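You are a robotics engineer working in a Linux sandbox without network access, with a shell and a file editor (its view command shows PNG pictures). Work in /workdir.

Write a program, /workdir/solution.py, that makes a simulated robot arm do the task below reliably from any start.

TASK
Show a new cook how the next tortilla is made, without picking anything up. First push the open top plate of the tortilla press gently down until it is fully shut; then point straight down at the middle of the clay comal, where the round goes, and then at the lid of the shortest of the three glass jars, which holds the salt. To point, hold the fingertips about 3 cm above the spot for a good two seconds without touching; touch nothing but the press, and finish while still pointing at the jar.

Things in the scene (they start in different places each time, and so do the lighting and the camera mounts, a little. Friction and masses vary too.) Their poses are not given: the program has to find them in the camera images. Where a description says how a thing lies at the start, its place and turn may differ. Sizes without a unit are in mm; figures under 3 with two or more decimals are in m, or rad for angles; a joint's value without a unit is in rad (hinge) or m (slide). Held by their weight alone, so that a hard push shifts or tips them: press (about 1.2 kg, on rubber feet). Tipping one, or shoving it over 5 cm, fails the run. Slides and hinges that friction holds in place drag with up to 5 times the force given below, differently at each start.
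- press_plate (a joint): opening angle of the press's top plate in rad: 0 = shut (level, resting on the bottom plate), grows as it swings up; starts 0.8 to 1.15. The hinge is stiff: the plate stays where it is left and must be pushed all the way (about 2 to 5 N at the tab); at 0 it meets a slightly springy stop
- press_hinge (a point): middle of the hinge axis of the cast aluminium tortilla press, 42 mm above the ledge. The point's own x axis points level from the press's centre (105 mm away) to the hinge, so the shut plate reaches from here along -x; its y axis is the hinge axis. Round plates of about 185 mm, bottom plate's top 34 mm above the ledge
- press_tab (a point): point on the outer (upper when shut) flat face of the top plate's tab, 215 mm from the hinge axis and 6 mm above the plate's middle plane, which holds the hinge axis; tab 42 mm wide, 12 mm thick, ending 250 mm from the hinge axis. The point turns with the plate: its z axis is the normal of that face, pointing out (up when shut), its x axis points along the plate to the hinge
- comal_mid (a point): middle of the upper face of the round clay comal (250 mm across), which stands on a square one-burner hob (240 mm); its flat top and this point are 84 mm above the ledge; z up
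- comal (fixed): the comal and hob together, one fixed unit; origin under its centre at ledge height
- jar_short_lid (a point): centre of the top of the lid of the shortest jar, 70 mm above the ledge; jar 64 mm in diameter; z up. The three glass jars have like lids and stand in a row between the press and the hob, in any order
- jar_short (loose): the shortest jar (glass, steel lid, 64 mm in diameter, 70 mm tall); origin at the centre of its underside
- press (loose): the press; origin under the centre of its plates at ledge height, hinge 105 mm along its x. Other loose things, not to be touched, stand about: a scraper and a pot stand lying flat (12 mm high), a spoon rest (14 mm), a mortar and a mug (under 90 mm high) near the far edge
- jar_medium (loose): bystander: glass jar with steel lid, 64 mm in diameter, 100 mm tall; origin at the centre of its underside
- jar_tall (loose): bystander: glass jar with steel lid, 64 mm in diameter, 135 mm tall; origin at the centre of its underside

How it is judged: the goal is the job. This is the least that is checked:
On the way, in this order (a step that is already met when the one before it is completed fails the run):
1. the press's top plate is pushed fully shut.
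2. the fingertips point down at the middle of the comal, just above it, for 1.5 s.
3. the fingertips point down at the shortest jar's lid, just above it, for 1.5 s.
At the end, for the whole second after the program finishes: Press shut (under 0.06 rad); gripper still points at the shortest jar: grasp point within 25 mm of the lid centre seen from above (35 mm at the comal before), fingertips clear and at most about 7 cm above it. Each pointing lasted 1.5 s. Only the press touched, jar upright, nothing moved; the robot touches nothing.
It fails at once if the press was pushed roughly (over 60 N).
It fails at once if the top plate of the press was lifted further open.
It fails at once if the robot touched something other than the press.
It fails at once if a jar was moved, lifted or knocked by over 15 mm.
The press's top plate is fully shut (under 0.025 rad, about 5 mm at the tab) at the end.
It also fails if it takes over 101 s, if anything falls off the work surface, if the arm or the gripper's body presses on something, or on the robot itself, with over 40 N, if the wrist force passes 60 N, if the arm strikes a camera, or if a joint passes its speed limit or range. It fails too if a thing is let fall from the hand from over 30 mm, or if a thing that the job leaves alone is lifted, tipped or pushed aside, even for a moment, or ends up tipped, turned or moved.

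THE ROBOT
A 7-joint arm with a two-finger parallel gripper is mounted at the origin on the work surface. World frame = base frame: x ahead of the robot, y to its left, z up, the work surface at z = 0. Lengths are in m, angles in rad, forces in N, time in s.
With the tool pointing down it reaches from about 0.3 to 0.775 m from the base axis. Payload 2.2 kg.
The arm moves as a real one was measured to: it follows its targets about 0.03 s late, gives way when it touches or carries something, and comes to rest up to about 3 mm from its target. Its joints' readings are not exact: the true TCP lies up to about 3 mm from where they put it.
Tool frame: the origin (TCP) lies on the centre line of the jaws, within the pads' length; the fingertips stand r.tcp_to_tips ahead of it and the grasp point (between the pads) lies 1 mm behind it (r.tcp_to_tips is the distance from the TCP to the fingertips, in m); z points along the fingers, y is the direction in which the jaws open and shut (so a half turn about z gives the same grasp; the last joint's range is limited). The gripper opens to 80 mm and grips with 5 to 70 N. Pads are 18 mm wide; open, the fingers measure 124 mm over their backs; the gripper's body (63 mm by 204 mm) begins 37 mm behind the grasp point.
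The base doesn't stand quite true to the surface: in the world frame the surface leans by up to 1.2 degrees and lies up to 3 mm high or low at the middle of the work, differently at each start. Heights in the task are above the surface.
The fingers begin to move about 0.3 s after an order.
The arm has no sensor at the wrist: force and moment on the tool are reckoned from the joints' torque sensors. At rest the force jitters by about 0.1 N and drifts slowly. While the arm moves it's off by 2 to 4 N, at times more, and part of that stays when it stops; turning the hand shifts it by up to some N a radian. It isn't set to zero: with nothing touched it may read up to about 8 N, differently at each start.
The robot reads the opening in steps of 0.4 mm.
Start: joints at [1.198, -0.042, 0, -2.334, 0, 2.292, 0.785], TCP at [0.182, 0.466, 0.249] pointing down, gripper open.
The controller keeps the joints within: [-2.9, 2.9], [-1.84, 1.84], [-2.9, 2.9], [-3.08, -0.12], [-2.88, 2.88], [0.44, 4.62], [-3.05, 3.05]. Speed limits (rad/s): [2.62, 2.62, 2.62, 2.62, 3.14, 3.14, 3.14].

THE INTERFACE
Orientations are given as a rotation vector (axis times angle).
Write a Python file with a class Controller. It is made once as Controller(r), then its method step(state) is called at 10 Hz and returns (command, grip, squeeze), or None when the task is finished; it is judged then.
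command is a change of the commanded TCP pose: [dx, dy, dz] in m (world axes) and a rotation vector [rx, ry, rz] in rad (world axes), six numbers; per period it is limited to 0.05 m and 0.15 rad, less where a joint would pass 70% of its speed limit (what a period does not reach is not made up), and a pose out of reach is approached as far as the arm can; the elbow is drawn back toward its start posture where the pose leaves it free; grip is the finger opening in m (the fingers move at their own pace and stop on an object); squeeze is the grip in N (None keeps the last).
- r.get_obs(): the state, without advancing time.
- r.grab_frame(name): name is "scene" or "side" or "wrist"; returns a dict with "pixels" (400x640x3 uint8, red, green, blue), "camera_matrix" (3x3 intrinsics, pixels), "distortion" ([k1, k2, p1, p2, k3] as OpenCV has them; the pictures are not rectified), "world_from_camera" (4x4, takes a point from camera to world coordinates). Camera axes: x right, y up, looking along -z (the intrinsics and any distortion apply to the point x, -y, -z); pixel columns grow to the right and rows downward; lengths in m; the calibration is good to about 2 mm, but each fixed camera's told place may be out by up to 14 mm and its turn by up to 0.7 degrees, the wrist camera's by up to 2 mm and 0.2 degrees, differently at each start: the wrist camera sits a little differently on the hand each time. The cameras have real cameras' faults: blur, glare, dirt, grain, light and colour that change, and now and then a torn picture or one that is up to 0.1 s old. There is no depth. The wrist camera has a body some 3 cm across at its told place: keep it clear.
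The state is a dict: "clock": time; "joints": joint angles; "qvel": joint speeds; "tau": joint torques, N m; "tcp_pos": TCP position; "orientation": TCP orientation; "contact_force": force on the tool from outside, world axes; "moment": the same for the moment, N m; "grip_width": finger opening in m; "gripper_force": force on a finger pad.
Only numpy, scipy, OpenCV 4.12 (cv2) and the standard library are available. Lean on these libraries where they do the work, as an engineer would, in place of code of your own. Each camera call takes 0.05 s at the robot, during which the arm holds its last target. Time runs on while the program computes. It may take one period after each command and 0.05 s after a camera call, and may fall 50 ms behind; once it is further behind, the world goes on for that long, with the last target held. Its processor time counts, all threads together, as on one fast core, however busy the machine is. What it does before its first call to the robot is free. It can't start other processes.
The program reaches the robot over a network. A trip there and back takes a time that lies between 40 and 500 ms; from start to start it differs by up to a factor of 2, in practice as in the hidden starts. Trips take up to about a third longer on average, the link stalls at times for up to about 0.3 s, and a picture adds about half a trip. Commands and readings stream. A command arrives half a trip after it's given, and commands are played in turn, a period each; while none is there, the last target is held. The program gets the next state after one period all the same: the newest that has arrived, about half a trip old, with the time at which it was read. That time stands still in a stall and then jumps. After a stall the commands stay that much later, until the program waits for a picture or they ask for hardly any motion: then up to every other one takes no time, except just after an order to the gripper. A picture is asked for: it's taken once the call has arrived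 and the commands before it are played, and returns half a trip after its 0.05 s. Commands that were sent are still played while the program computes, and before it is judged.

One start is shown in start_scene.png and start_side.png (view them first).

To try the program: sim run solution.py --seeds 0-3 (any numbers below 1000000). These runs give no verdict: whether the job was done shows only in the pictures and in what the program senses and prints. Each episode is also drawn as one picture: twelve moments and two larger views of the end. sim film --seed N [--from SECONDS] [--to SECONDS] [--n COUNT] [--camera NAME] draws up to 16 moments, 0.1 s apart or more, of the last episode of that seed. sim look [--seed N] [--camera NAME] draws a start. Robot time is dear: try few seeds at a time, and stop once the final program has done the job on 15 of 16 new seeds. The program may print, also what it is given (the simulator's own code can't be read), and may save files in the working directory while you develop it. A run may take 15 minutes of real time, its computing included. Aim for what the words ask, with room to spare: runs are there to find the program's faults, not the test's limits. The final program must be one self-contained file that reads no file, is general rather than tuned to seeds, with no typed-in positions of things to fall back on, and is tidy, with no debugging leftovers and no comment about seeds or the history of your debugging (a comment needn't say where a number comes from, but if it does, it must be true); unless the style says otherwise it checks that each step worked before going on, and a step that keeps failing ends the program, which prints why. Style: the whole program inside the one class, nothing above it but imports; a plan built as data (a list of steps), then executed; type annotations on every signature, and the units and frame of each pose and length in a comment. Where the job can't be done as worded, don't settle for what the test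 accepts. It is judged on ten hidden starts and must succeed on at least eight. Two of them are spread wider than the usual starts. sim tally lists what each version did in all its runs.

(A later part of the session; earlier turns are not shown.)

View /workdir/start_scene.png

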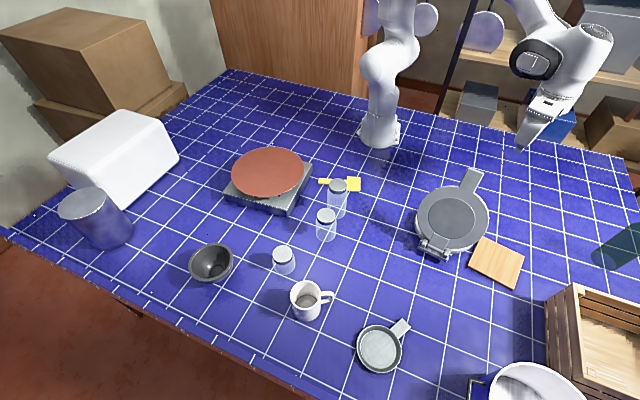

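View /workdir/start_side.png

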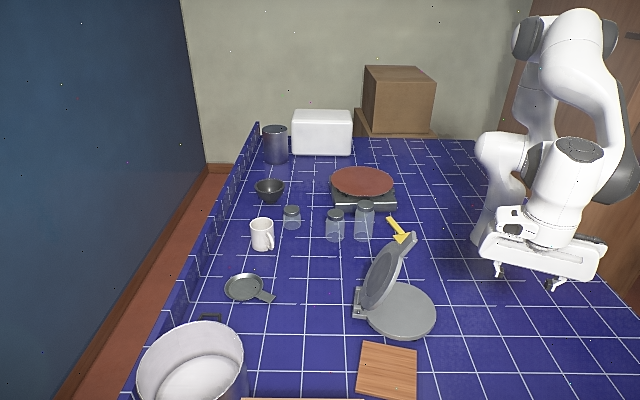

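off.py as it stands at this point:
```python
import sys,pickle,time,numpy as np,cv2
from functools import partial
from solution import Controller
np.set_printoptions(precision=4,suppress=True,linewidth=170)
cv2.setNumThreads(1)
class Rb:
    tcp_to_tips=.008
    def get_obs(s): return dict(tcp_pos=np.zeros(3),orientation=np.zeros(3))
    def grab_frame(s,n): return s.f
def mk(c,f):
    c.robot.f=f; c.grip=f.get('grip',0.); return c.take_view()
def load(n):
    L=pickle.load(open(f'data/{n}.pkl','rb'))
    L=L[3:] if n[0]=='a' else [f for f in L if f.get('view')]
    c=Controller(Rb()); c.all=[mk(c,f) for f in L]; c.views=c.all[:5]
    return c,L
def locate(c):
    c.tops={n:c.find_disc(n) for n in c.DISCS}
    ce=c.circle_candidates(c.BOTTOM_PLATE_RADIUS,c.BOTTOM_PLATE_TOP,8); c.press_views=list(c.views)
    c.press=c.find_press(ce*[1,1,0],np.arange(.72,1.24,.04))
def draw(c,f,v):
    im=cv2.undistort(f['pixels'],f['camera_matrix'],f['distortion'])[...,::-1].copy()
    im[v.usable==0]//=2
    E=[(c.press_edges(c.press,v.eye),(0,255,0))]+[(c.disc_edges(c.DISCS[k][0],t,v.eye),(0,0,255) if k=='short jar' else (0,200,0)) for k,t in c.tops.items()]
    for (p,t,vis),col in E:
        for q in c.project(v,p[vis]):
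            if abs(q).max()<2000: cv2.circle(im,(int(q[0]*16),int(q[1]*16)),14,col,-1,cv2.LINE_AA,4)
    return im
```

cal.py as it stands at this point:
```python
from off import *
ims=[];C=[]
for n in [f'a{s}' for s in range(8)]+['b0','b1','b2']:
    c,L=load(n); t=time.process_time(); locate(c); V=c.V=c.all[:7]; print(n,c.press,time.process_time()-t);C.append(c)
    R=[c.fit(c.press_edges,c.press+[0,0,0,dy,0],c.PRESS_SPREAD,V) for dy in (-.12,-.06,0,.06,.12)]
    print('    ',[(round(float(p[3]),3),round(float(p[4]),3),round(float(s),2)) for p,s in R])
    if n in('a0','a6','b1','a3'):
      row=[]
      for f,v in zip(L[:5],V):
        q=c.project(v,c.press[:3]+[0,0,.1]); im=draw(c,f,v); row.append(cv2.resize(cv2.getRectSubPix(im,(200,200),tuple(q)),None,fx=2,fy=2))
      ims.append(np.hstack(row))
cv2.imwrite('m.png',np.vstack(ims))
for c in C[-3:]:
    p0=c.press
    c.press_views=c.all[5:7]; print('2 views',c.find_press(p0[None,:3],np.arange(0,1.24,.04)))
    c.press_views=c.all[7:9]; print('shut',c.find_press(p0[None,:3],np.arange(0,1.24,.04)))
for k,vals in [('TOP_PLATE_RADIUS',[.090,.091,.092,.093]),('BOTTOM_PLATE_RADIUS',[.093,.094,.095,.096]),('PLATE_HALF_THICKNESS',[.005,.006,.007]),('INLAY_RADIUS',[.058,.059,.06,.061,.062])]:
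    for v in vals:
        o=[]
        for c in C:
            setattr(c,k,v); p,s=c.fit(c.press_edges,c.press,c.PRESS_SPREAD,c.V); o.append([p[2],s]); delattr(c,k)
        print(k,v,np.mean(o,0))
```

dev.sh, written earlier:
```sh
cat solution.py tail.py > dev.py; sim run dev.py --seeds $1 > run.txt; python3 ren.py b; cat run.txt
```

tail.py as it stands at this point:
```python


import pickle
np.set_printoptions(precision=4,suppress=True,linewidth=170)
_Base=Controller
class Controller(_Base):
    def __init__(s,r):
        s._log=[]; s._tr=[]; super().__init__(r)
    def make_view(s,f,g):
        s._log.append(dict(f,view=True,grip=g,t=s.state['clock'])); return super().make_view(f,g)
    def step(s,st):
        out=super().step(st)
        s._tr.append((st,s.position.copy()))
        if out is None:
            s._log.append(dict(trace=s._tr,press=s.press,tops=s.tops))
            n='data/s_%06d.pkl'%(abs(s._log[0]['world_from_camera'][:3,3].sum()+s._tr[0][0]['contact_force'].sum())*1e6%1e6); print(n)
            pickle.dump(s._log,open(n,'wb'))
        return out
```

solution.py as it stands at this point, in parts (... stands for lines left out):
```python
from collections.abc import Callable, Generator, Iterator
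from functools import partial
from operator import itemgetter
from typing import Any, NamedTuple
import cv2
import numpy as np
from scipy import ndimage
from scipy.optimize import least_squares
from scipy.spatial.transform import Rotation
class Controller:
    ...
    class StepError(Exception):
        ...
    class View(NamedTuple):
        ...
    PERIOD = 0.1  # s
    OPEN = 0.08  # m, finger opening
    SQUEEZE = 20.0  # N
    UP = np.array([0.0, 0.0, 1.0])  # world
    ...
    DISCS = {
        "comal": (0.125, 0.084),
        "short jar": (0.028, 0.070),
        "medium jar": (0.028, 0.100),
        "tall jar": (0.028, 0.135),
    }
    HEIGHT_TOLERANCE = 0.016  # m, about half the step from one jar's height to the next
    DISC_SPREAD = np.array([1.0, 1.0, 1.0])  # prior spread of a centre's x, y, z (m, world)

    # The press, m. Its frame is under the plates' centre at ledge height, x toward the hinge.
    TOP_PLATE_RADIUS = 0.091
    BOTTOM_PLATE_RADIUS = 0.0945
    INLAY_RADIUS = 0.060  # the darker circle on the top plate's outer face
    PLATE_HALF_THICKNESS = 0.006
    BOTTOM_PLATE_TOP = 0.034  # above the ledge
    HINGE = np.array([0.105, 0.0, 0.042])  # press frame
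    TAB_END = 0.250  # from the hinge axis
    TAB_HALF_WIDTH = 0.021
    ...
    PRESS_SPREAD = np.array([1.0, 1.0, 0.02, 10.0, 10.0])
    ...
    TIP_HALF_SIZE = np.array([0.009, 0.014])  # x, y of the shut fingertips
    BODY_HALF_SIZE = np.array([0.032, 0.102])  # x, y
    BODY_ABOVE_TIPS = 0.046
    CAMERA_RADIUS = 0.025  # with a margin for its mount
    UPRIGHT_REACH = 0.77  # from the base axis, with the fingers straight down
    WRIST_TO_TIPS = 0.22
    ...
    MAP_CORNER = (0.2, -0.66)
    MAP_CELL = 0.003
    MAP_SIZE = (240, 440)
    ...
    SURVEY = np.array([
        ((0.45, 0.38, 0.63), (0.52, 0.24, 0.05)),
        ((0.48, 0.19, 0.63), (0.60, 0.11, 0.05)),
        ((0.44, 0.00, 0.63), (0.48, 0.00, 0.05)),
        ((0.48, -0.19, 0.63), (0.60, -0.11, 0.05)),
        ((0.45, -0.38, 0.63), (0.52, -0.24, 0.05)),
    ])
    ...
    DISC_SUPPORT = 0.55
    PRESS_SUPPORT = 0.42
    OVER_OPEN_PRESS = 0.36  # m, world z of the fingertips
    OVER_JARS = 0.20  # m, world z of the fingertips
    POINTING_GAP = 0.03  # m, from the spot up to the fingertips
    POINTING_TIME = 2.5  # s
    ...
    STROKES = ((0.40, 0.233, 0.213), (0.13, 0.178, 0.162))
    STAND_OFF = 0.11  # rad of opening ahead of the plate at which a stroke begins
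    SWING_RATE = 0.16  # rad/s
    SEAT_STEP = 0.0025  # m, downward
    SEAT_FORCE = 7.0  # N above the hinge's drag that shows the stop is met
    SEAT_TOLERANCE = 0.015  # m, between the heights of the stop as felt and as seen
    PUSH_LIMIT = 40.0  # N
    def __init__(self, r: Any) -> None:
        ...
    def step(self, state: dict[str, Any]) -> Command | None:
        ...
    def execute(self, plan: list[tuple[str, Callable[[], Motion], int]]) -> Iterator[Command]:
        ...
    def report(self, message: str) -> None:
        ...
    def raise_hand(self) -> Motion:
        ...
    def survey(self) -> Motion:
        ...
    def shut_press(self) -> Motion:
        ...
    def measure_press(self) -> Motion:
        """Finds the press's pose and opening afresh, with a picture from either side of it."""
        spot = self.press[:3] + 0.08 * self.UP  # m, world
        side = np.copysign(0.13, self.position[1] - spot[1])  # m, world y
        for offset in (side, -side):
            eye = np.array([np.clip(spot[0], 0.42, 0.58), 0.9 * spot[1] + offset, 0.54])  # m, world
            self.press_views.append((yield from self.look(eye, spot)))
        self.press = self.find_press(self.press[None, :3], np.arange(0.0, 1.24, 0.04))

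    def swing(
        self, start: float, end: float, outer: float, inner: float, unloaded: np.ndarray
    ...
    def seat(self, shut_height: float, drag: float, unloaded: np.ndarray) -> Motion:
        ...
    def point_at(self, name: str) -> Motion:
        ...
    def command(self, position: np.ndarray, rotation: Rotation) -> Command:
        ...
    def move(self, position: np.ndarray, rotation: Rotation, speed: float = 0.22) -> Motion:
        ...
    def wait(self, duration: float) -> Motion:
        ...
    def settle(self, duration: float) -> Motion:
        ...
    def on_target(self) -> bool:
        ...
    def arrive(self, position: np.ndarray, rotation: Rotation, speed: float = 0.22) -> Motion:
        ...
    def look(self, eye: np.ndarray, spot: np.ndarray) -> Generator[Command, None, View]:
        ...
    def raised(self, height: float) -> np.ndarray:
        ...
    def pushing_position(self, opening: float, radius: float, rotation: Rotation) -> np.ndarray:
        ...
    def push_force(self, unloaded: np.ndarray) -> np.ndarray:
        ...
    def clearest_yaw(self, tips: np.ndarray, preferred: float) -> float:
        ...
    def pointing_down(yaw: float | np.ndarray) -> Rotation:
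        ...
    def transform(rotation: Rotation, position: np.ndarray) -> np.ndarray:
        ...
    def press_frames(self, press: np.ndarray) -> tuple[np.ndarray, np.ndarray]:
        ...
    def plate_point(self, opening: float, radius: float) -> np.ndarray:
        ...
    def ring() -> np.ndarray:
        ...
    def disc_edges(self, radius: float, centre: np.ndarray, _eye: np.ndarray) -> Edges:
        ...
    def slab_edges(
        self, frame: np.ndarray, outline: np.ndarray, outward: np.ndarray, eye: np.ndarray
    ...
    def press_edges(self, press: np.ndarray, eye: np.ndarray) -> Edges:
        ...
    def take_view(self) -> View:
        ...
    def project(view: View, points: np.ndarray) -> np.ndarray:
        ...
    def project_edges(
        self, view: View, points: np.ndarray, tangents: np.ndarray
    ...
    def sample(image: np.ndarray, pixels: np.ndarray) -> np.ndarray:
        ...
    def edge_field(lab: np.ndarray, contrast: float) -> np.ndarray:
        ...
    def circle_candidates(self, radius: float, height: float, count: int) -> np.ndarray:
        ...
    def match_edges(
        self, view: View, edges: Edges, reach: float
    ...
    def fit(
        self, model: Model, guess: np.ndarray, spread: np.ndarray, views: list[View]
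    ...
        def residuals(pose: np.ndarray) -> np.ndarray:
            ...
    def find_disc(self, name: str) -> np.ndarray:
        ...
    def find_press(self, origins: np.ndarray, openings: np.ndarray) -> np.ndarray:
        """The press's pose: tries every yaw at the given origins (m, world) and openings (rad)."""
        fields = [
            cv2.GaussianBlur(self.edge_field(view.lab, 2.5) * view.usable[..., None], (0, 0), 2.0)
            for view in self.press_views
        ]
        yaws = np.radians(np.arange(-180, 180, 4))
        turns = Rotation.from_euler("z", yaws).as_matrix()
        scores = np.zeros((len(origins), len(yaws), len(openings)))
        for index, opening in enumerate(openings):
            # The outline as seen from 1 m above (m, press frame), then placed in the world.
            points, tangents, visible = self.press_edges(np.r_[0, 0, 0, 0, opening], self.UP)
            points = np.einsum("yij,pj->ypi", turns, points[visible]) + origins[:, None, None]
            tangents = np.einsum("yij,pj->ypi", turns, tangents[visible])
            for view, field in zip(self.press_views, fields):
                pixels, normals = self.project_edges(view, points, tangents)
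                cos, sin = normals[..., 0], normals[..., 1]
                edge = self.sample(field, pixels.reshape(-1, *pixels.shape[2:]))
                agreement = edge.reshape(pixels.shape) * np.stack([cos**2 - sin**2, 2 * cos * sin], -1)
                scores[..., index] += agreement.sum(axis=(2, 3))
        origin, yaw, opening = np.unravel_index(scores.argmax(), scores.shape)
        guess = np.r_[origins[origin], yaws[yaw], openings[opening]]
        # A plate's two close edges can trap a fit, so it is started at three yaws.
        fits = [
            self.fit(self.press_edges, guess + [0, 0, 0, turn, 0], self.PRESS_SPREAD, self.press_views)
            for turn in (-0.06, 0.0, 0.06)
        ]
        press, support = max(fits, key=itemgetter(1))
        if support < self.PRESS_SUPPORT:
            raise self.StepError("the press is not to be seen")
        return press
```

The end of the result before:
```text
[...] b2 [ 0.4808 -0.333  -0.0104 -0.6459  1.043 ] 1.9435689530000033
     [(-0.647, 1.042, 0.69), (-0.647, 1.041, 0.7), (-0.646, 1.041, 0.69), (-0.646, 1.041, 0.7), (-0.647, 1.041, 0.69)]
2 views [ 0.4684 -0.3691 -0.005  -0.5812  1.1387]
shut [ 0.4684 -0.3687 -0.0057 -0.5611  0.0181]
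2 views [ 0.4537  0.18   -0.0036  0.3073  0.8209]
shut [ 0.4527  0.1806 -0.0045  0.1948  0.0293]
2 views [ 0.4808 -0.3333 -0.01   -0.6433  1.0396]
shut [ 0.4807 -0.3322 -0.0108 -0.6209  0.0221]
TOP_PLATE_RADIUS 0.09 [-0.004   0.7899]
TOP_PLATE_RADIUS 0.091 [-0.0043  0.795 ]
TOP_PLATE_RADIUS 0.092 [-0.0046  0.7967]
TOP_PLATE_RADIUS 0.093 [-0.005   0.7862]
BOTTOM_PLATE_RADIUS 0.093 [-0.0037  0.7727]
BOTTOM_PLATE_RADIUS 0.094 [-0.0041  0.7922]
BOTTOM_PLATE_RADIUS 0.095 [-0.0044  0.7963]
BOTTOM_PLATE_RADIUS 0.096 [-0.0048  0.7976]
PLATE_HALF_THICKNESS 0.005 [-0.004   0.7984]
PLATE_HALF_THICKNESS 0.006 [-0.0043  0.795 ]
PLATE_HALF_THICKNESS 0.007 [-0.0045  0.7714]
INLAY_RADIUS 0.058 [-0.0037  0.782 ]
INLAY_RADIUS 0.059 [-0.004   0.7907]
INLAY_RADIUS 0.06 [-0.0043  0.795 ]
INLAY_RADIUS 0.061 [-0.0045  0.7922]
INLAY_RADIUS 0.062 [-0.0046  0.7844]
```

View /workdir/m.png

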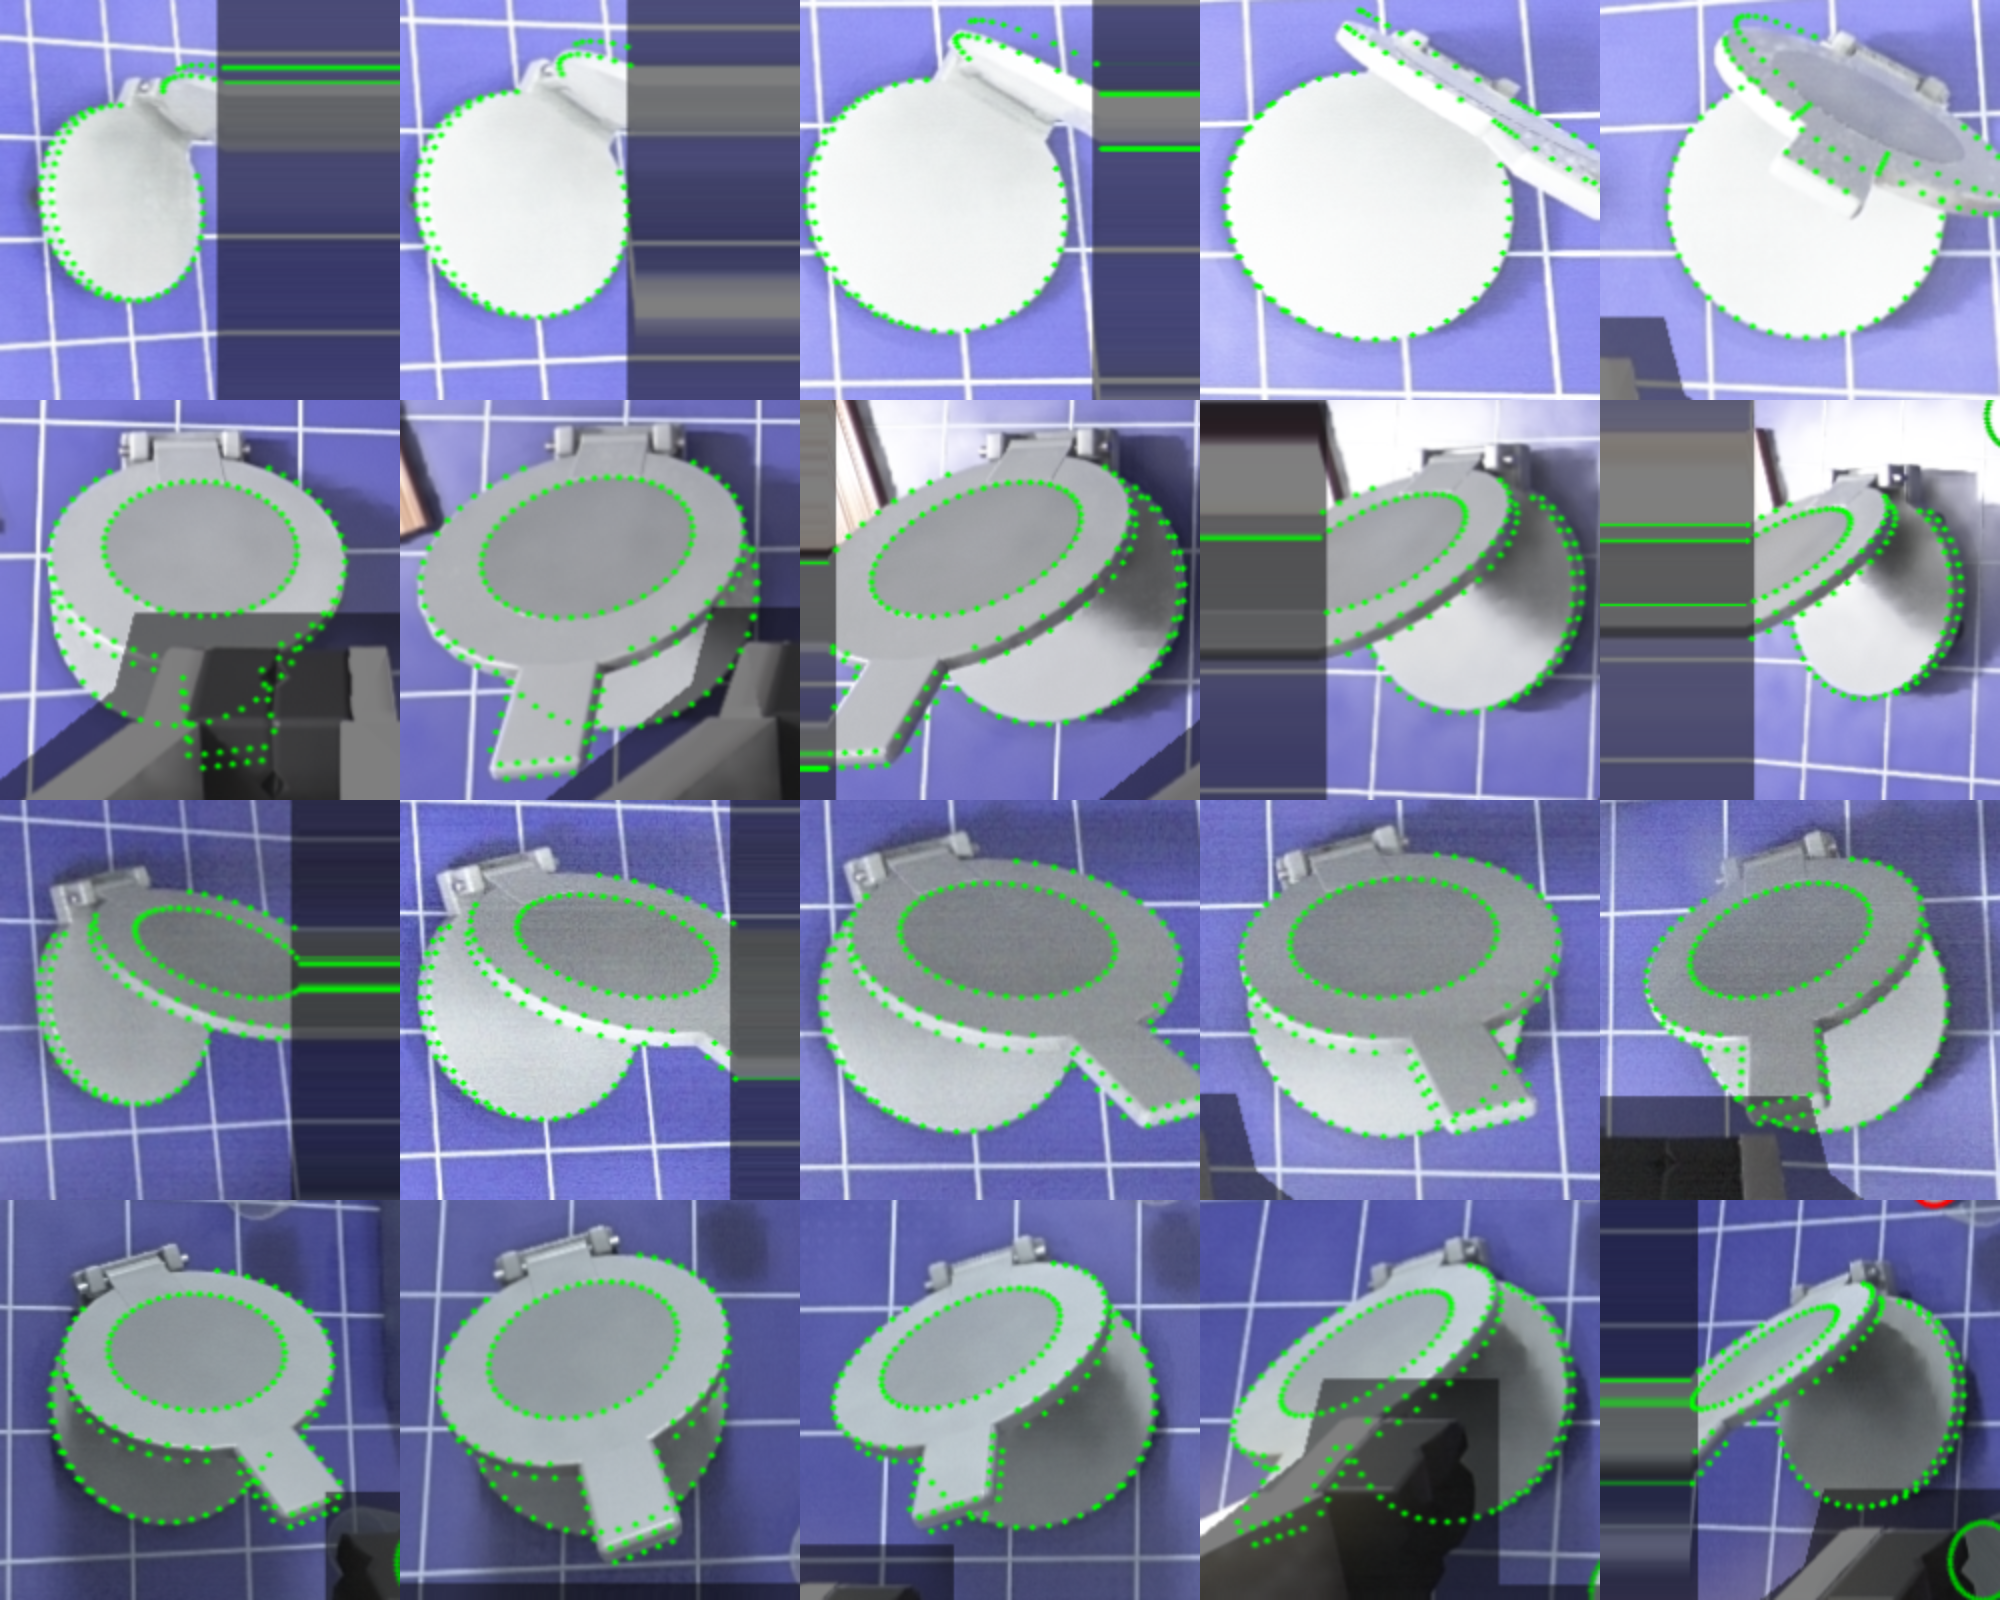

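```bash
cd /workdir; python3 - <<'EOF'
s=open('solution.py').read()
s=s.replace('''        guess = np.r_[origins[origin], yaws[yaw], openings[opening]]
        # A plate's two close edges can trap a fit, so it is started at three yaws.
        fits = [
            self.fit(self.press_edges, guess + [0, 0, 0, turn, 0], self.PRESS_SPREAD, self.press_views)
            for turn in (-0.06, 0.0, 0.06)
        ]
''','''        # A plate's two close edges can trap a fit, so it is started at three openings (rad).
        guesses = [np.r_[origins[origin], yaws[yaw], openings[opening] + d] for d in (-0.04, 0, 0.04)]
        fits = [self.fit(self.press_edges, g, self.PRESS_SPREAD, self.press_views) for g in guesses]
''')
s=s.replace("TOP_PLATE_RADIUS = 0.091","TOP_PLATE_RADIUS = 0.0915")
s=s.replace('''        for offset in (side, -side):
            eye = np.array([np.clip(spot[0], 0.42, 0.58), 0.9 * spot[1] + offset, 0.54])  # m, world
''','''        x = np.clip(spot[0] + 0.03, 0.44, 0.58)  # m, world
        for offset in (side, -side):
            eye = np.array([x, 0.9 * spot[1] + offset, 0.54])  # m, world
''')
open('solution.py','w').write(s)
EOF
cat > tail.py <<'EOF'


import pickle
np.set_printoptions(precision=4,suppress=True,linewidth=170)
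_Base=Controller
class _Rob:
    def __init__(s,r): s.r=r; s.tcp_to_tips=r.tcp_to_tips; s.get_obs=r.get_obs
    def grab_frame(s,n): s.last=s.r.grab_frame(n); return s.last
class Controller(_Base):
    def __init__(s,r):
        s._log=[]; s._tr=[]; super().__init__(_Rob(r))
    def take_view(s):
        v=super().take_view(); s._log.append(dict(s.robot.last,view=True,grip=s.grip,t=s.state['clock'])); return v
    def fit(s,*a):
        p,s._sup=super().fit(*a); s._best=max(getattr(s,'_best',0),s._sup); return p,s._sup
    def find_press(s,*a):
        s._best=0; p=super().find_press(*a); print('   press',p,round(s._best,2)); return p
    def find_disc(s,n):
        p=super().find_disc(n); print('  ',n,p); return p
    def clearest_yaw(s,t,p):
        y=super().clearest_yaw(t,p); print('   turn %.2f'%(y-p)); return y
    def on_target(s):
        e=s.state['tcp_pos']-s.position; ok=super().on_target()
        if not ok: print('   OFF TARGET',e)
        return ok
    def swing(s,*a):
        s._pk=0; d=yield from super().swing(*a); print('   drag %.1f peak %.1f'%(d,s._pk)); return d
    def push_force(s,u):
        f=super().push_force(u); s._pk=max(s._pk,np.linalg.norm(f)); return f
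    def seat(s,h,*a):
        yield from super().seat(h,*a); print('   stop above predicted %.1f mm'%(1e3*(s.state['tcp_pos'][2]-.008-h)))
    def point_at(s,n):
        yield from super().point_at(n)
        if n!='comal':
            s._log.append(dict(s.robot.last,final=True,state=s.state))
        print('   tcp - survey top',s.state['tcp_pos']-s.tops[n],'support %.2f'%s._sup)
    def step(s,st):
        out=super().step(st)
        s._tr.append((st,s.position.copy()))
        if out is None:
            s._log.append(dict(trace=s._tr,press=s.press,tops=s.tops))
            n='data/s_%06d.pkl'%(abs(s._log[0]['world_from_camera'][:3,3].sum()+s._tr[0][0]['contact_force'].sum())*1e6%1e6); print(n)
            pickle.dump(s._log,open(n,'wb'))
        return out
EOF
bash dev.sh 3-7
```

```text
seed 3: ran (56.28 s, 2.75 s of it while the program computed)
  peaks (forces smoothed over 0.04 s; joint_speed as a share of its limit): {'wrist_N': 17.15, 'joint_speed': 0.39}
  printed:
      1.6 s  done: raise the hand
       comal [ 0.4648 -0.2374  0.075 ]
       short jar [ 0.537  -0.0504  0.0632]
       medium jar [0.6888 0.0272 0.096 ]
       tall jar [0.5486 0.0547 0.1294]
       press [ 0.4016  0.2965 -0.0044  0.0389  0.8247] 0.87
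     11.8 s  done: find the press, the comal and the jars
       press [ 0.4019  0.2963 -0.0046  0.0388  0.8213] 0.86
       turn 0.02
       drag 2.1 peak 3.9
       drag 5.7 peak 6.6
     37.5 s  the plate met its stop with 17 N
       stop above predicted -0.7 mm
     38.5 s  done: shut the press
       turn 0.00
       tcp - survey top [-0.0001  0.0009  0.0378] support 0.97
     46.7 s  done: point at the comal
       turn -1.55
       tcp - survey top [-0.0008  0.0008  0.0388] support 0.94
     54.8 s  done: point at the shortest jar
    data/s_223700.pkl
seed 4: ran (57.66 s, 2.9 s of it while the program computed)
  peaks (forces smoothed over 0.04 s; joint_speed as a share of its limit): {'wrist_N': 15.3, 'joint_speed': 0.3}
  printed:
      1.9 s  done: raise the hand
       comal [0.6287 0.2224 0.0802]
       short jar [ 0.5667 -0.0033  0.0684]
       medium jar [0.6605 0.0215 0.0968]
       tall jar [ 0.4523 -0.0085  0.1353]
       press [ 0.5693 -0.1694 -0.0015 -0.298   1.006 ] 0.83
     12.6 s  done: find the press, the comal and the jars
       press [ 0.5687 -0.1694 -0.001  -0.3     1.0066] 0.82
       turn -0.84
       drag 4.8 peak 5.8
       drag 4.0 peak 5.0
     39.0 s  the plate met its stop with 13 N
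       stop above predicted 4.8 mm
     40.0 s  done: shut the press
       turn 0.00
       tcp - survey top [-0.0008 -0.0001  0.0388] support 0.88
     48.3 s  done: point at the comal
       turn 0.00
       tcp - survey top [-0.0013  0.0008  0.0384] support 0.97
     56.1 s  done: point at the shortest jar
    data/s_691871.pkl
seed 5: ran (58.18 s, 3.05 s of it while the program computed)
  peaks (forces smoothed over 0.04 s; joint_speed as a share of its limit): {'wrist_N': 15.08, 'joint_speed': 0.3}
  printed:
      1.9 s  done: raise the hand
       comal [ 0.5945 -0.2403  0.0754]
       short jar [ 0.5422 -0.0441  0.0644]
       medium jar [ 0.7269 -0.0534  0.0934]
       tall jar [ 0.6251 -0.002   0.1301]
       press [ 0.5221  0.1509 -0.0031 -0.1669  1.1575] 0.8
     12.6 s  done: find the press, the comal and the jars
       press [ 0.5218  0.1502 -0.0023 -0.1691  1.1539] 0.76
       turn -0.00
       drag 4.1 peak 5.7
       drag 4.8 peak 5.4
     39.7 s  the plate met its stop with 13 N
       stop above predicted 4.0 mm
     40.7 s  done: shut the press
       turn 0.00
       tcp - survey top [-0.0005  0.0014  0.0383] support 0.94
     48.7 s  done: point at the comal
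       turn 0.50
       tcp - survey top [-0.0014  0.0005  0.0386] support 0.97
     56.4 s  done: point at the shortest jar
    data/s_456522.pkl
seed 6: ran (58.01 s, 2.81 s of it while the program computed)
  peaks (forces smoothed over 0.04 s; joint_speed as a share of its limit): {'wrist_N': 14.14, 'joint_speed': 0.31}
  printed:
      1.9 s  done: raise the hand
       comal [0.6063 0.3345 0.0824]
       short jar [0.4697 0.0567 0.0711]
       medium jar [ 0.5802 -0.0075  0.0989]
       tall jar [ 0.7159 -0.0051  0.1319]
       press [ 0.4569 -0.2747 -0.0004  0.2263  0.8682] 0.87
     12.8 s  done: find the press, the comal and the jars
       press [ 0.457  -0.2744 -0.0003  0.2251  0.867 ] 0.85
       turn 0.00
       drag 3.5 peak 5.1
       drag 3.5 peak 4.9
     37.9 s  the plate met its stop with 12 N
       stop above predicted 3.8 mm
     38.8 s  done: shut the press
       turn 0.00
       tcp - survey top [-0.0006 -0.0009  0.0408] support 0.96
     48.1 s  done: point at the comal
       turn -0.20
       tcp - survey top [-0.0007  0.0003  0.0381] support 1.00
     56.4 s  done: point at the shortest jar
    data/s_504603.pkl
seed 7: ran (57.81 s, 2.86 s of it while the program computed)
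  peaks (forces smoothed over 0.04 s; joint_speed as a share of its limit): {'wrist_N': 16.58, 'joint_speed': 0.31}
  printed:
      1.8 s  done: raise the hand
       comal [ 0.4902 -0.3106  0.0766]
       short jar [0.4698 0.0234 0.0674]
       medium jar [0.6537 0.0218 0.098 ]
       tall jar [ 0.5715 -0.0248  0.1322]
       press [ 0.5277  0.1712 -0.0019 -0.4486  0.9707] 0.79
     12.5 s  done: find the press, the comal and the jars
       press [ 0.5273  0.1709 -0.0016 -0.4513  0.9715] 0.78
       turn -0.26
       drag 3.2 peak 6.2
       drag 4.2 peak 5.5
     38.5 s  the plate met its stop with 16 N
       stop above predicted 5.0 mm
     39.5 s  done: shut the press
       turn 0.00
       tcp - survey top [0.     0.0021 0.0381] support 0.96
     48.0 s  done: point at the comal
       turn 0.00
       tcp - survey top [-0.0008  0.0007  0.0379] support 0.97
     56.2 s  done: point at the shortest jar
    data/s_622415.pkl
seed 3 drawn, picture: /workdir/pics/film_17_3.png
seed 4 drawn, picture: /workdir/pics/film_17_4.png
seed 5 drawn, picture: /workdir/pics/film_17_5.png
seed 6 drawn, picture: /workdir/pics/film_17_6.png
seed 7 drawn, picture: /workdir/pics/film_17_7.png
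5 run
```

View /workdir/pics/film_17_3.png

```bash
cd /workdir; sim film --seed 4 --from 21 --to 40 --n 16 --camera side; cat > cal.py <<'EOF'
from off import *
from scipy.spatial.transform import Rotation
for s in range(3,8):
    c,L=load(f'b{s}'); A=pickle.load(open(f'data/b{s}.pkl','rb')); fin=[f for f in A if f.get('final')][0]; v=mk(c,fin); top=A[-1]['tops']['short jar']
    p,sup=c.fit(lambda p,e:c.disc_edges(p[3],p[:3],e),np.r_[top,.028],np.ones(4),[c.all[-1],v])
    print(s,p,round(sup,2),'tips - lid',fin['state']['tcp_pos']-[0,0,.008]-p[:3])
    tr=A[-1]['trace']; t=np.array([x['clock'] for x,_ in tr]); P=np.array([x['tcp_pos'] for x,_ in tr])
    for n in ('comal','short jar'):
        ok=np.linalg.norm(P-A[-1]['tops'][n]-[0,0,.038],axis=1)<.006; print('   ',n,'held',np.ptp(t[ok]).round(2))
EOF
python3 cal.py
```

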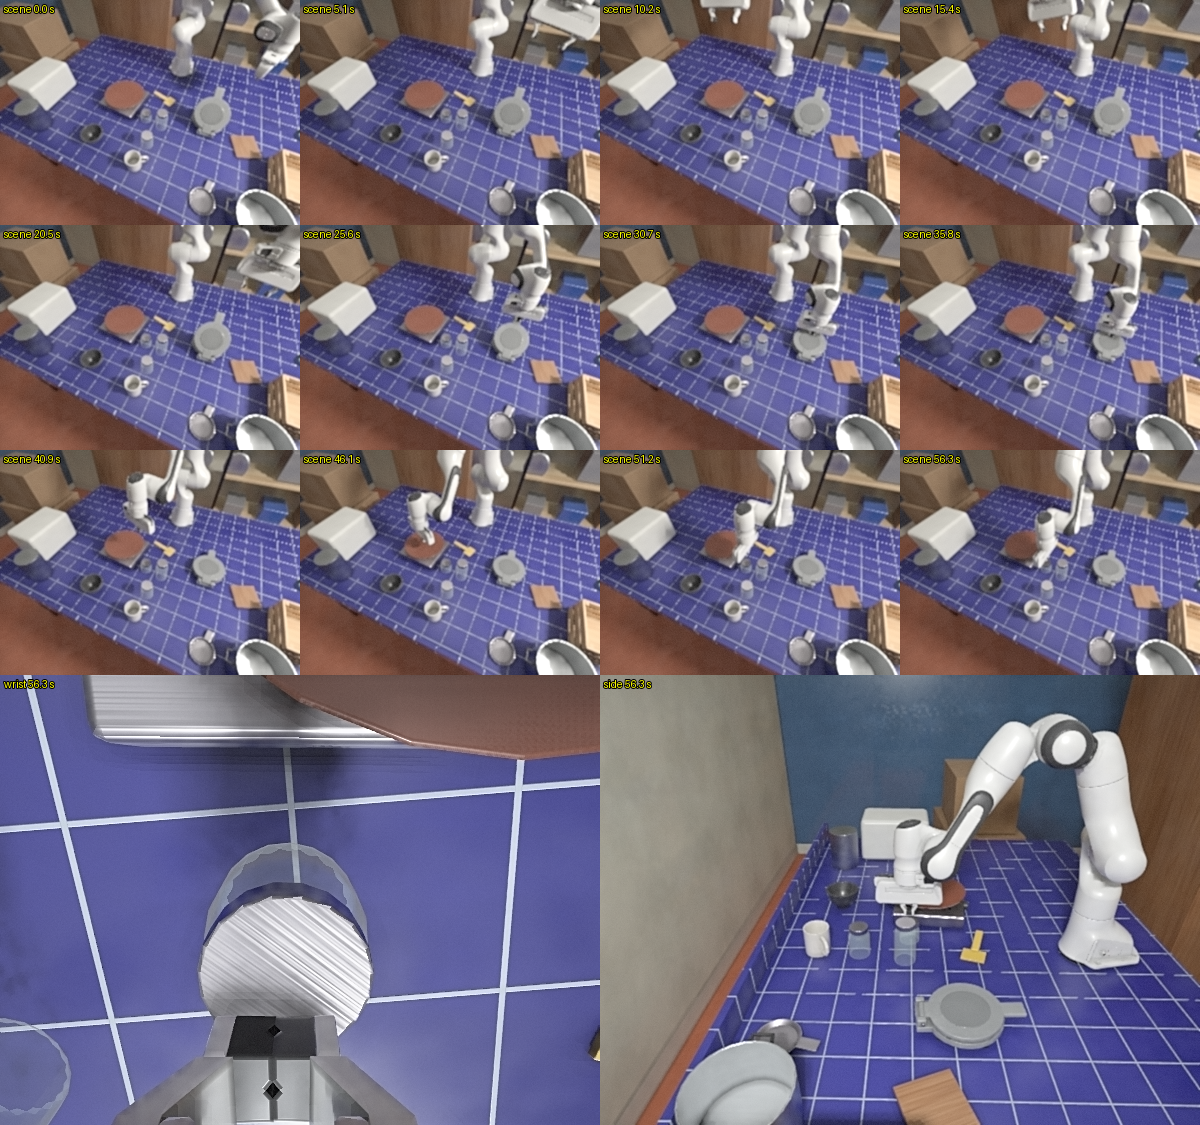

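```text
picture: /workdir/pics/part_1_4.png
3 [ 0.5348 -0.0505  0.0634  0.0277] 0.97 tips - lid [0.0013 0.0009 0.0307]
    comal held 3.33
    short jar held 3.16
4 [ 0.5549 -0.0028  0.0383  0.0317] 0.86 tips - lid [0.0105 0.0004 0.0605]
    comal held 3.52
    short jar held 3.08
5 [ 0.5403 -0.0435  0.0641  0.0279] 0.8 tips - lid [0.0005 0.     0.0309]
    comal held 3.48
    short jar held 3.12
6 [0.4699 0.0557 0.0753 0.0272] 0.99 tips - lid [-0.001   0.0012  0.026 ]
    comal held 3.69
    short jar held 3.07
7 [0.4703 0.0238 0.0726 0.027 ] 0.97 tips - lid [-0.0013  0.0003  0.0248]
    comal held 3.51
    short jar held 3.07
```

View /workdir/pics/part_1_4.png

View /workdir/pics/film_17_4.png

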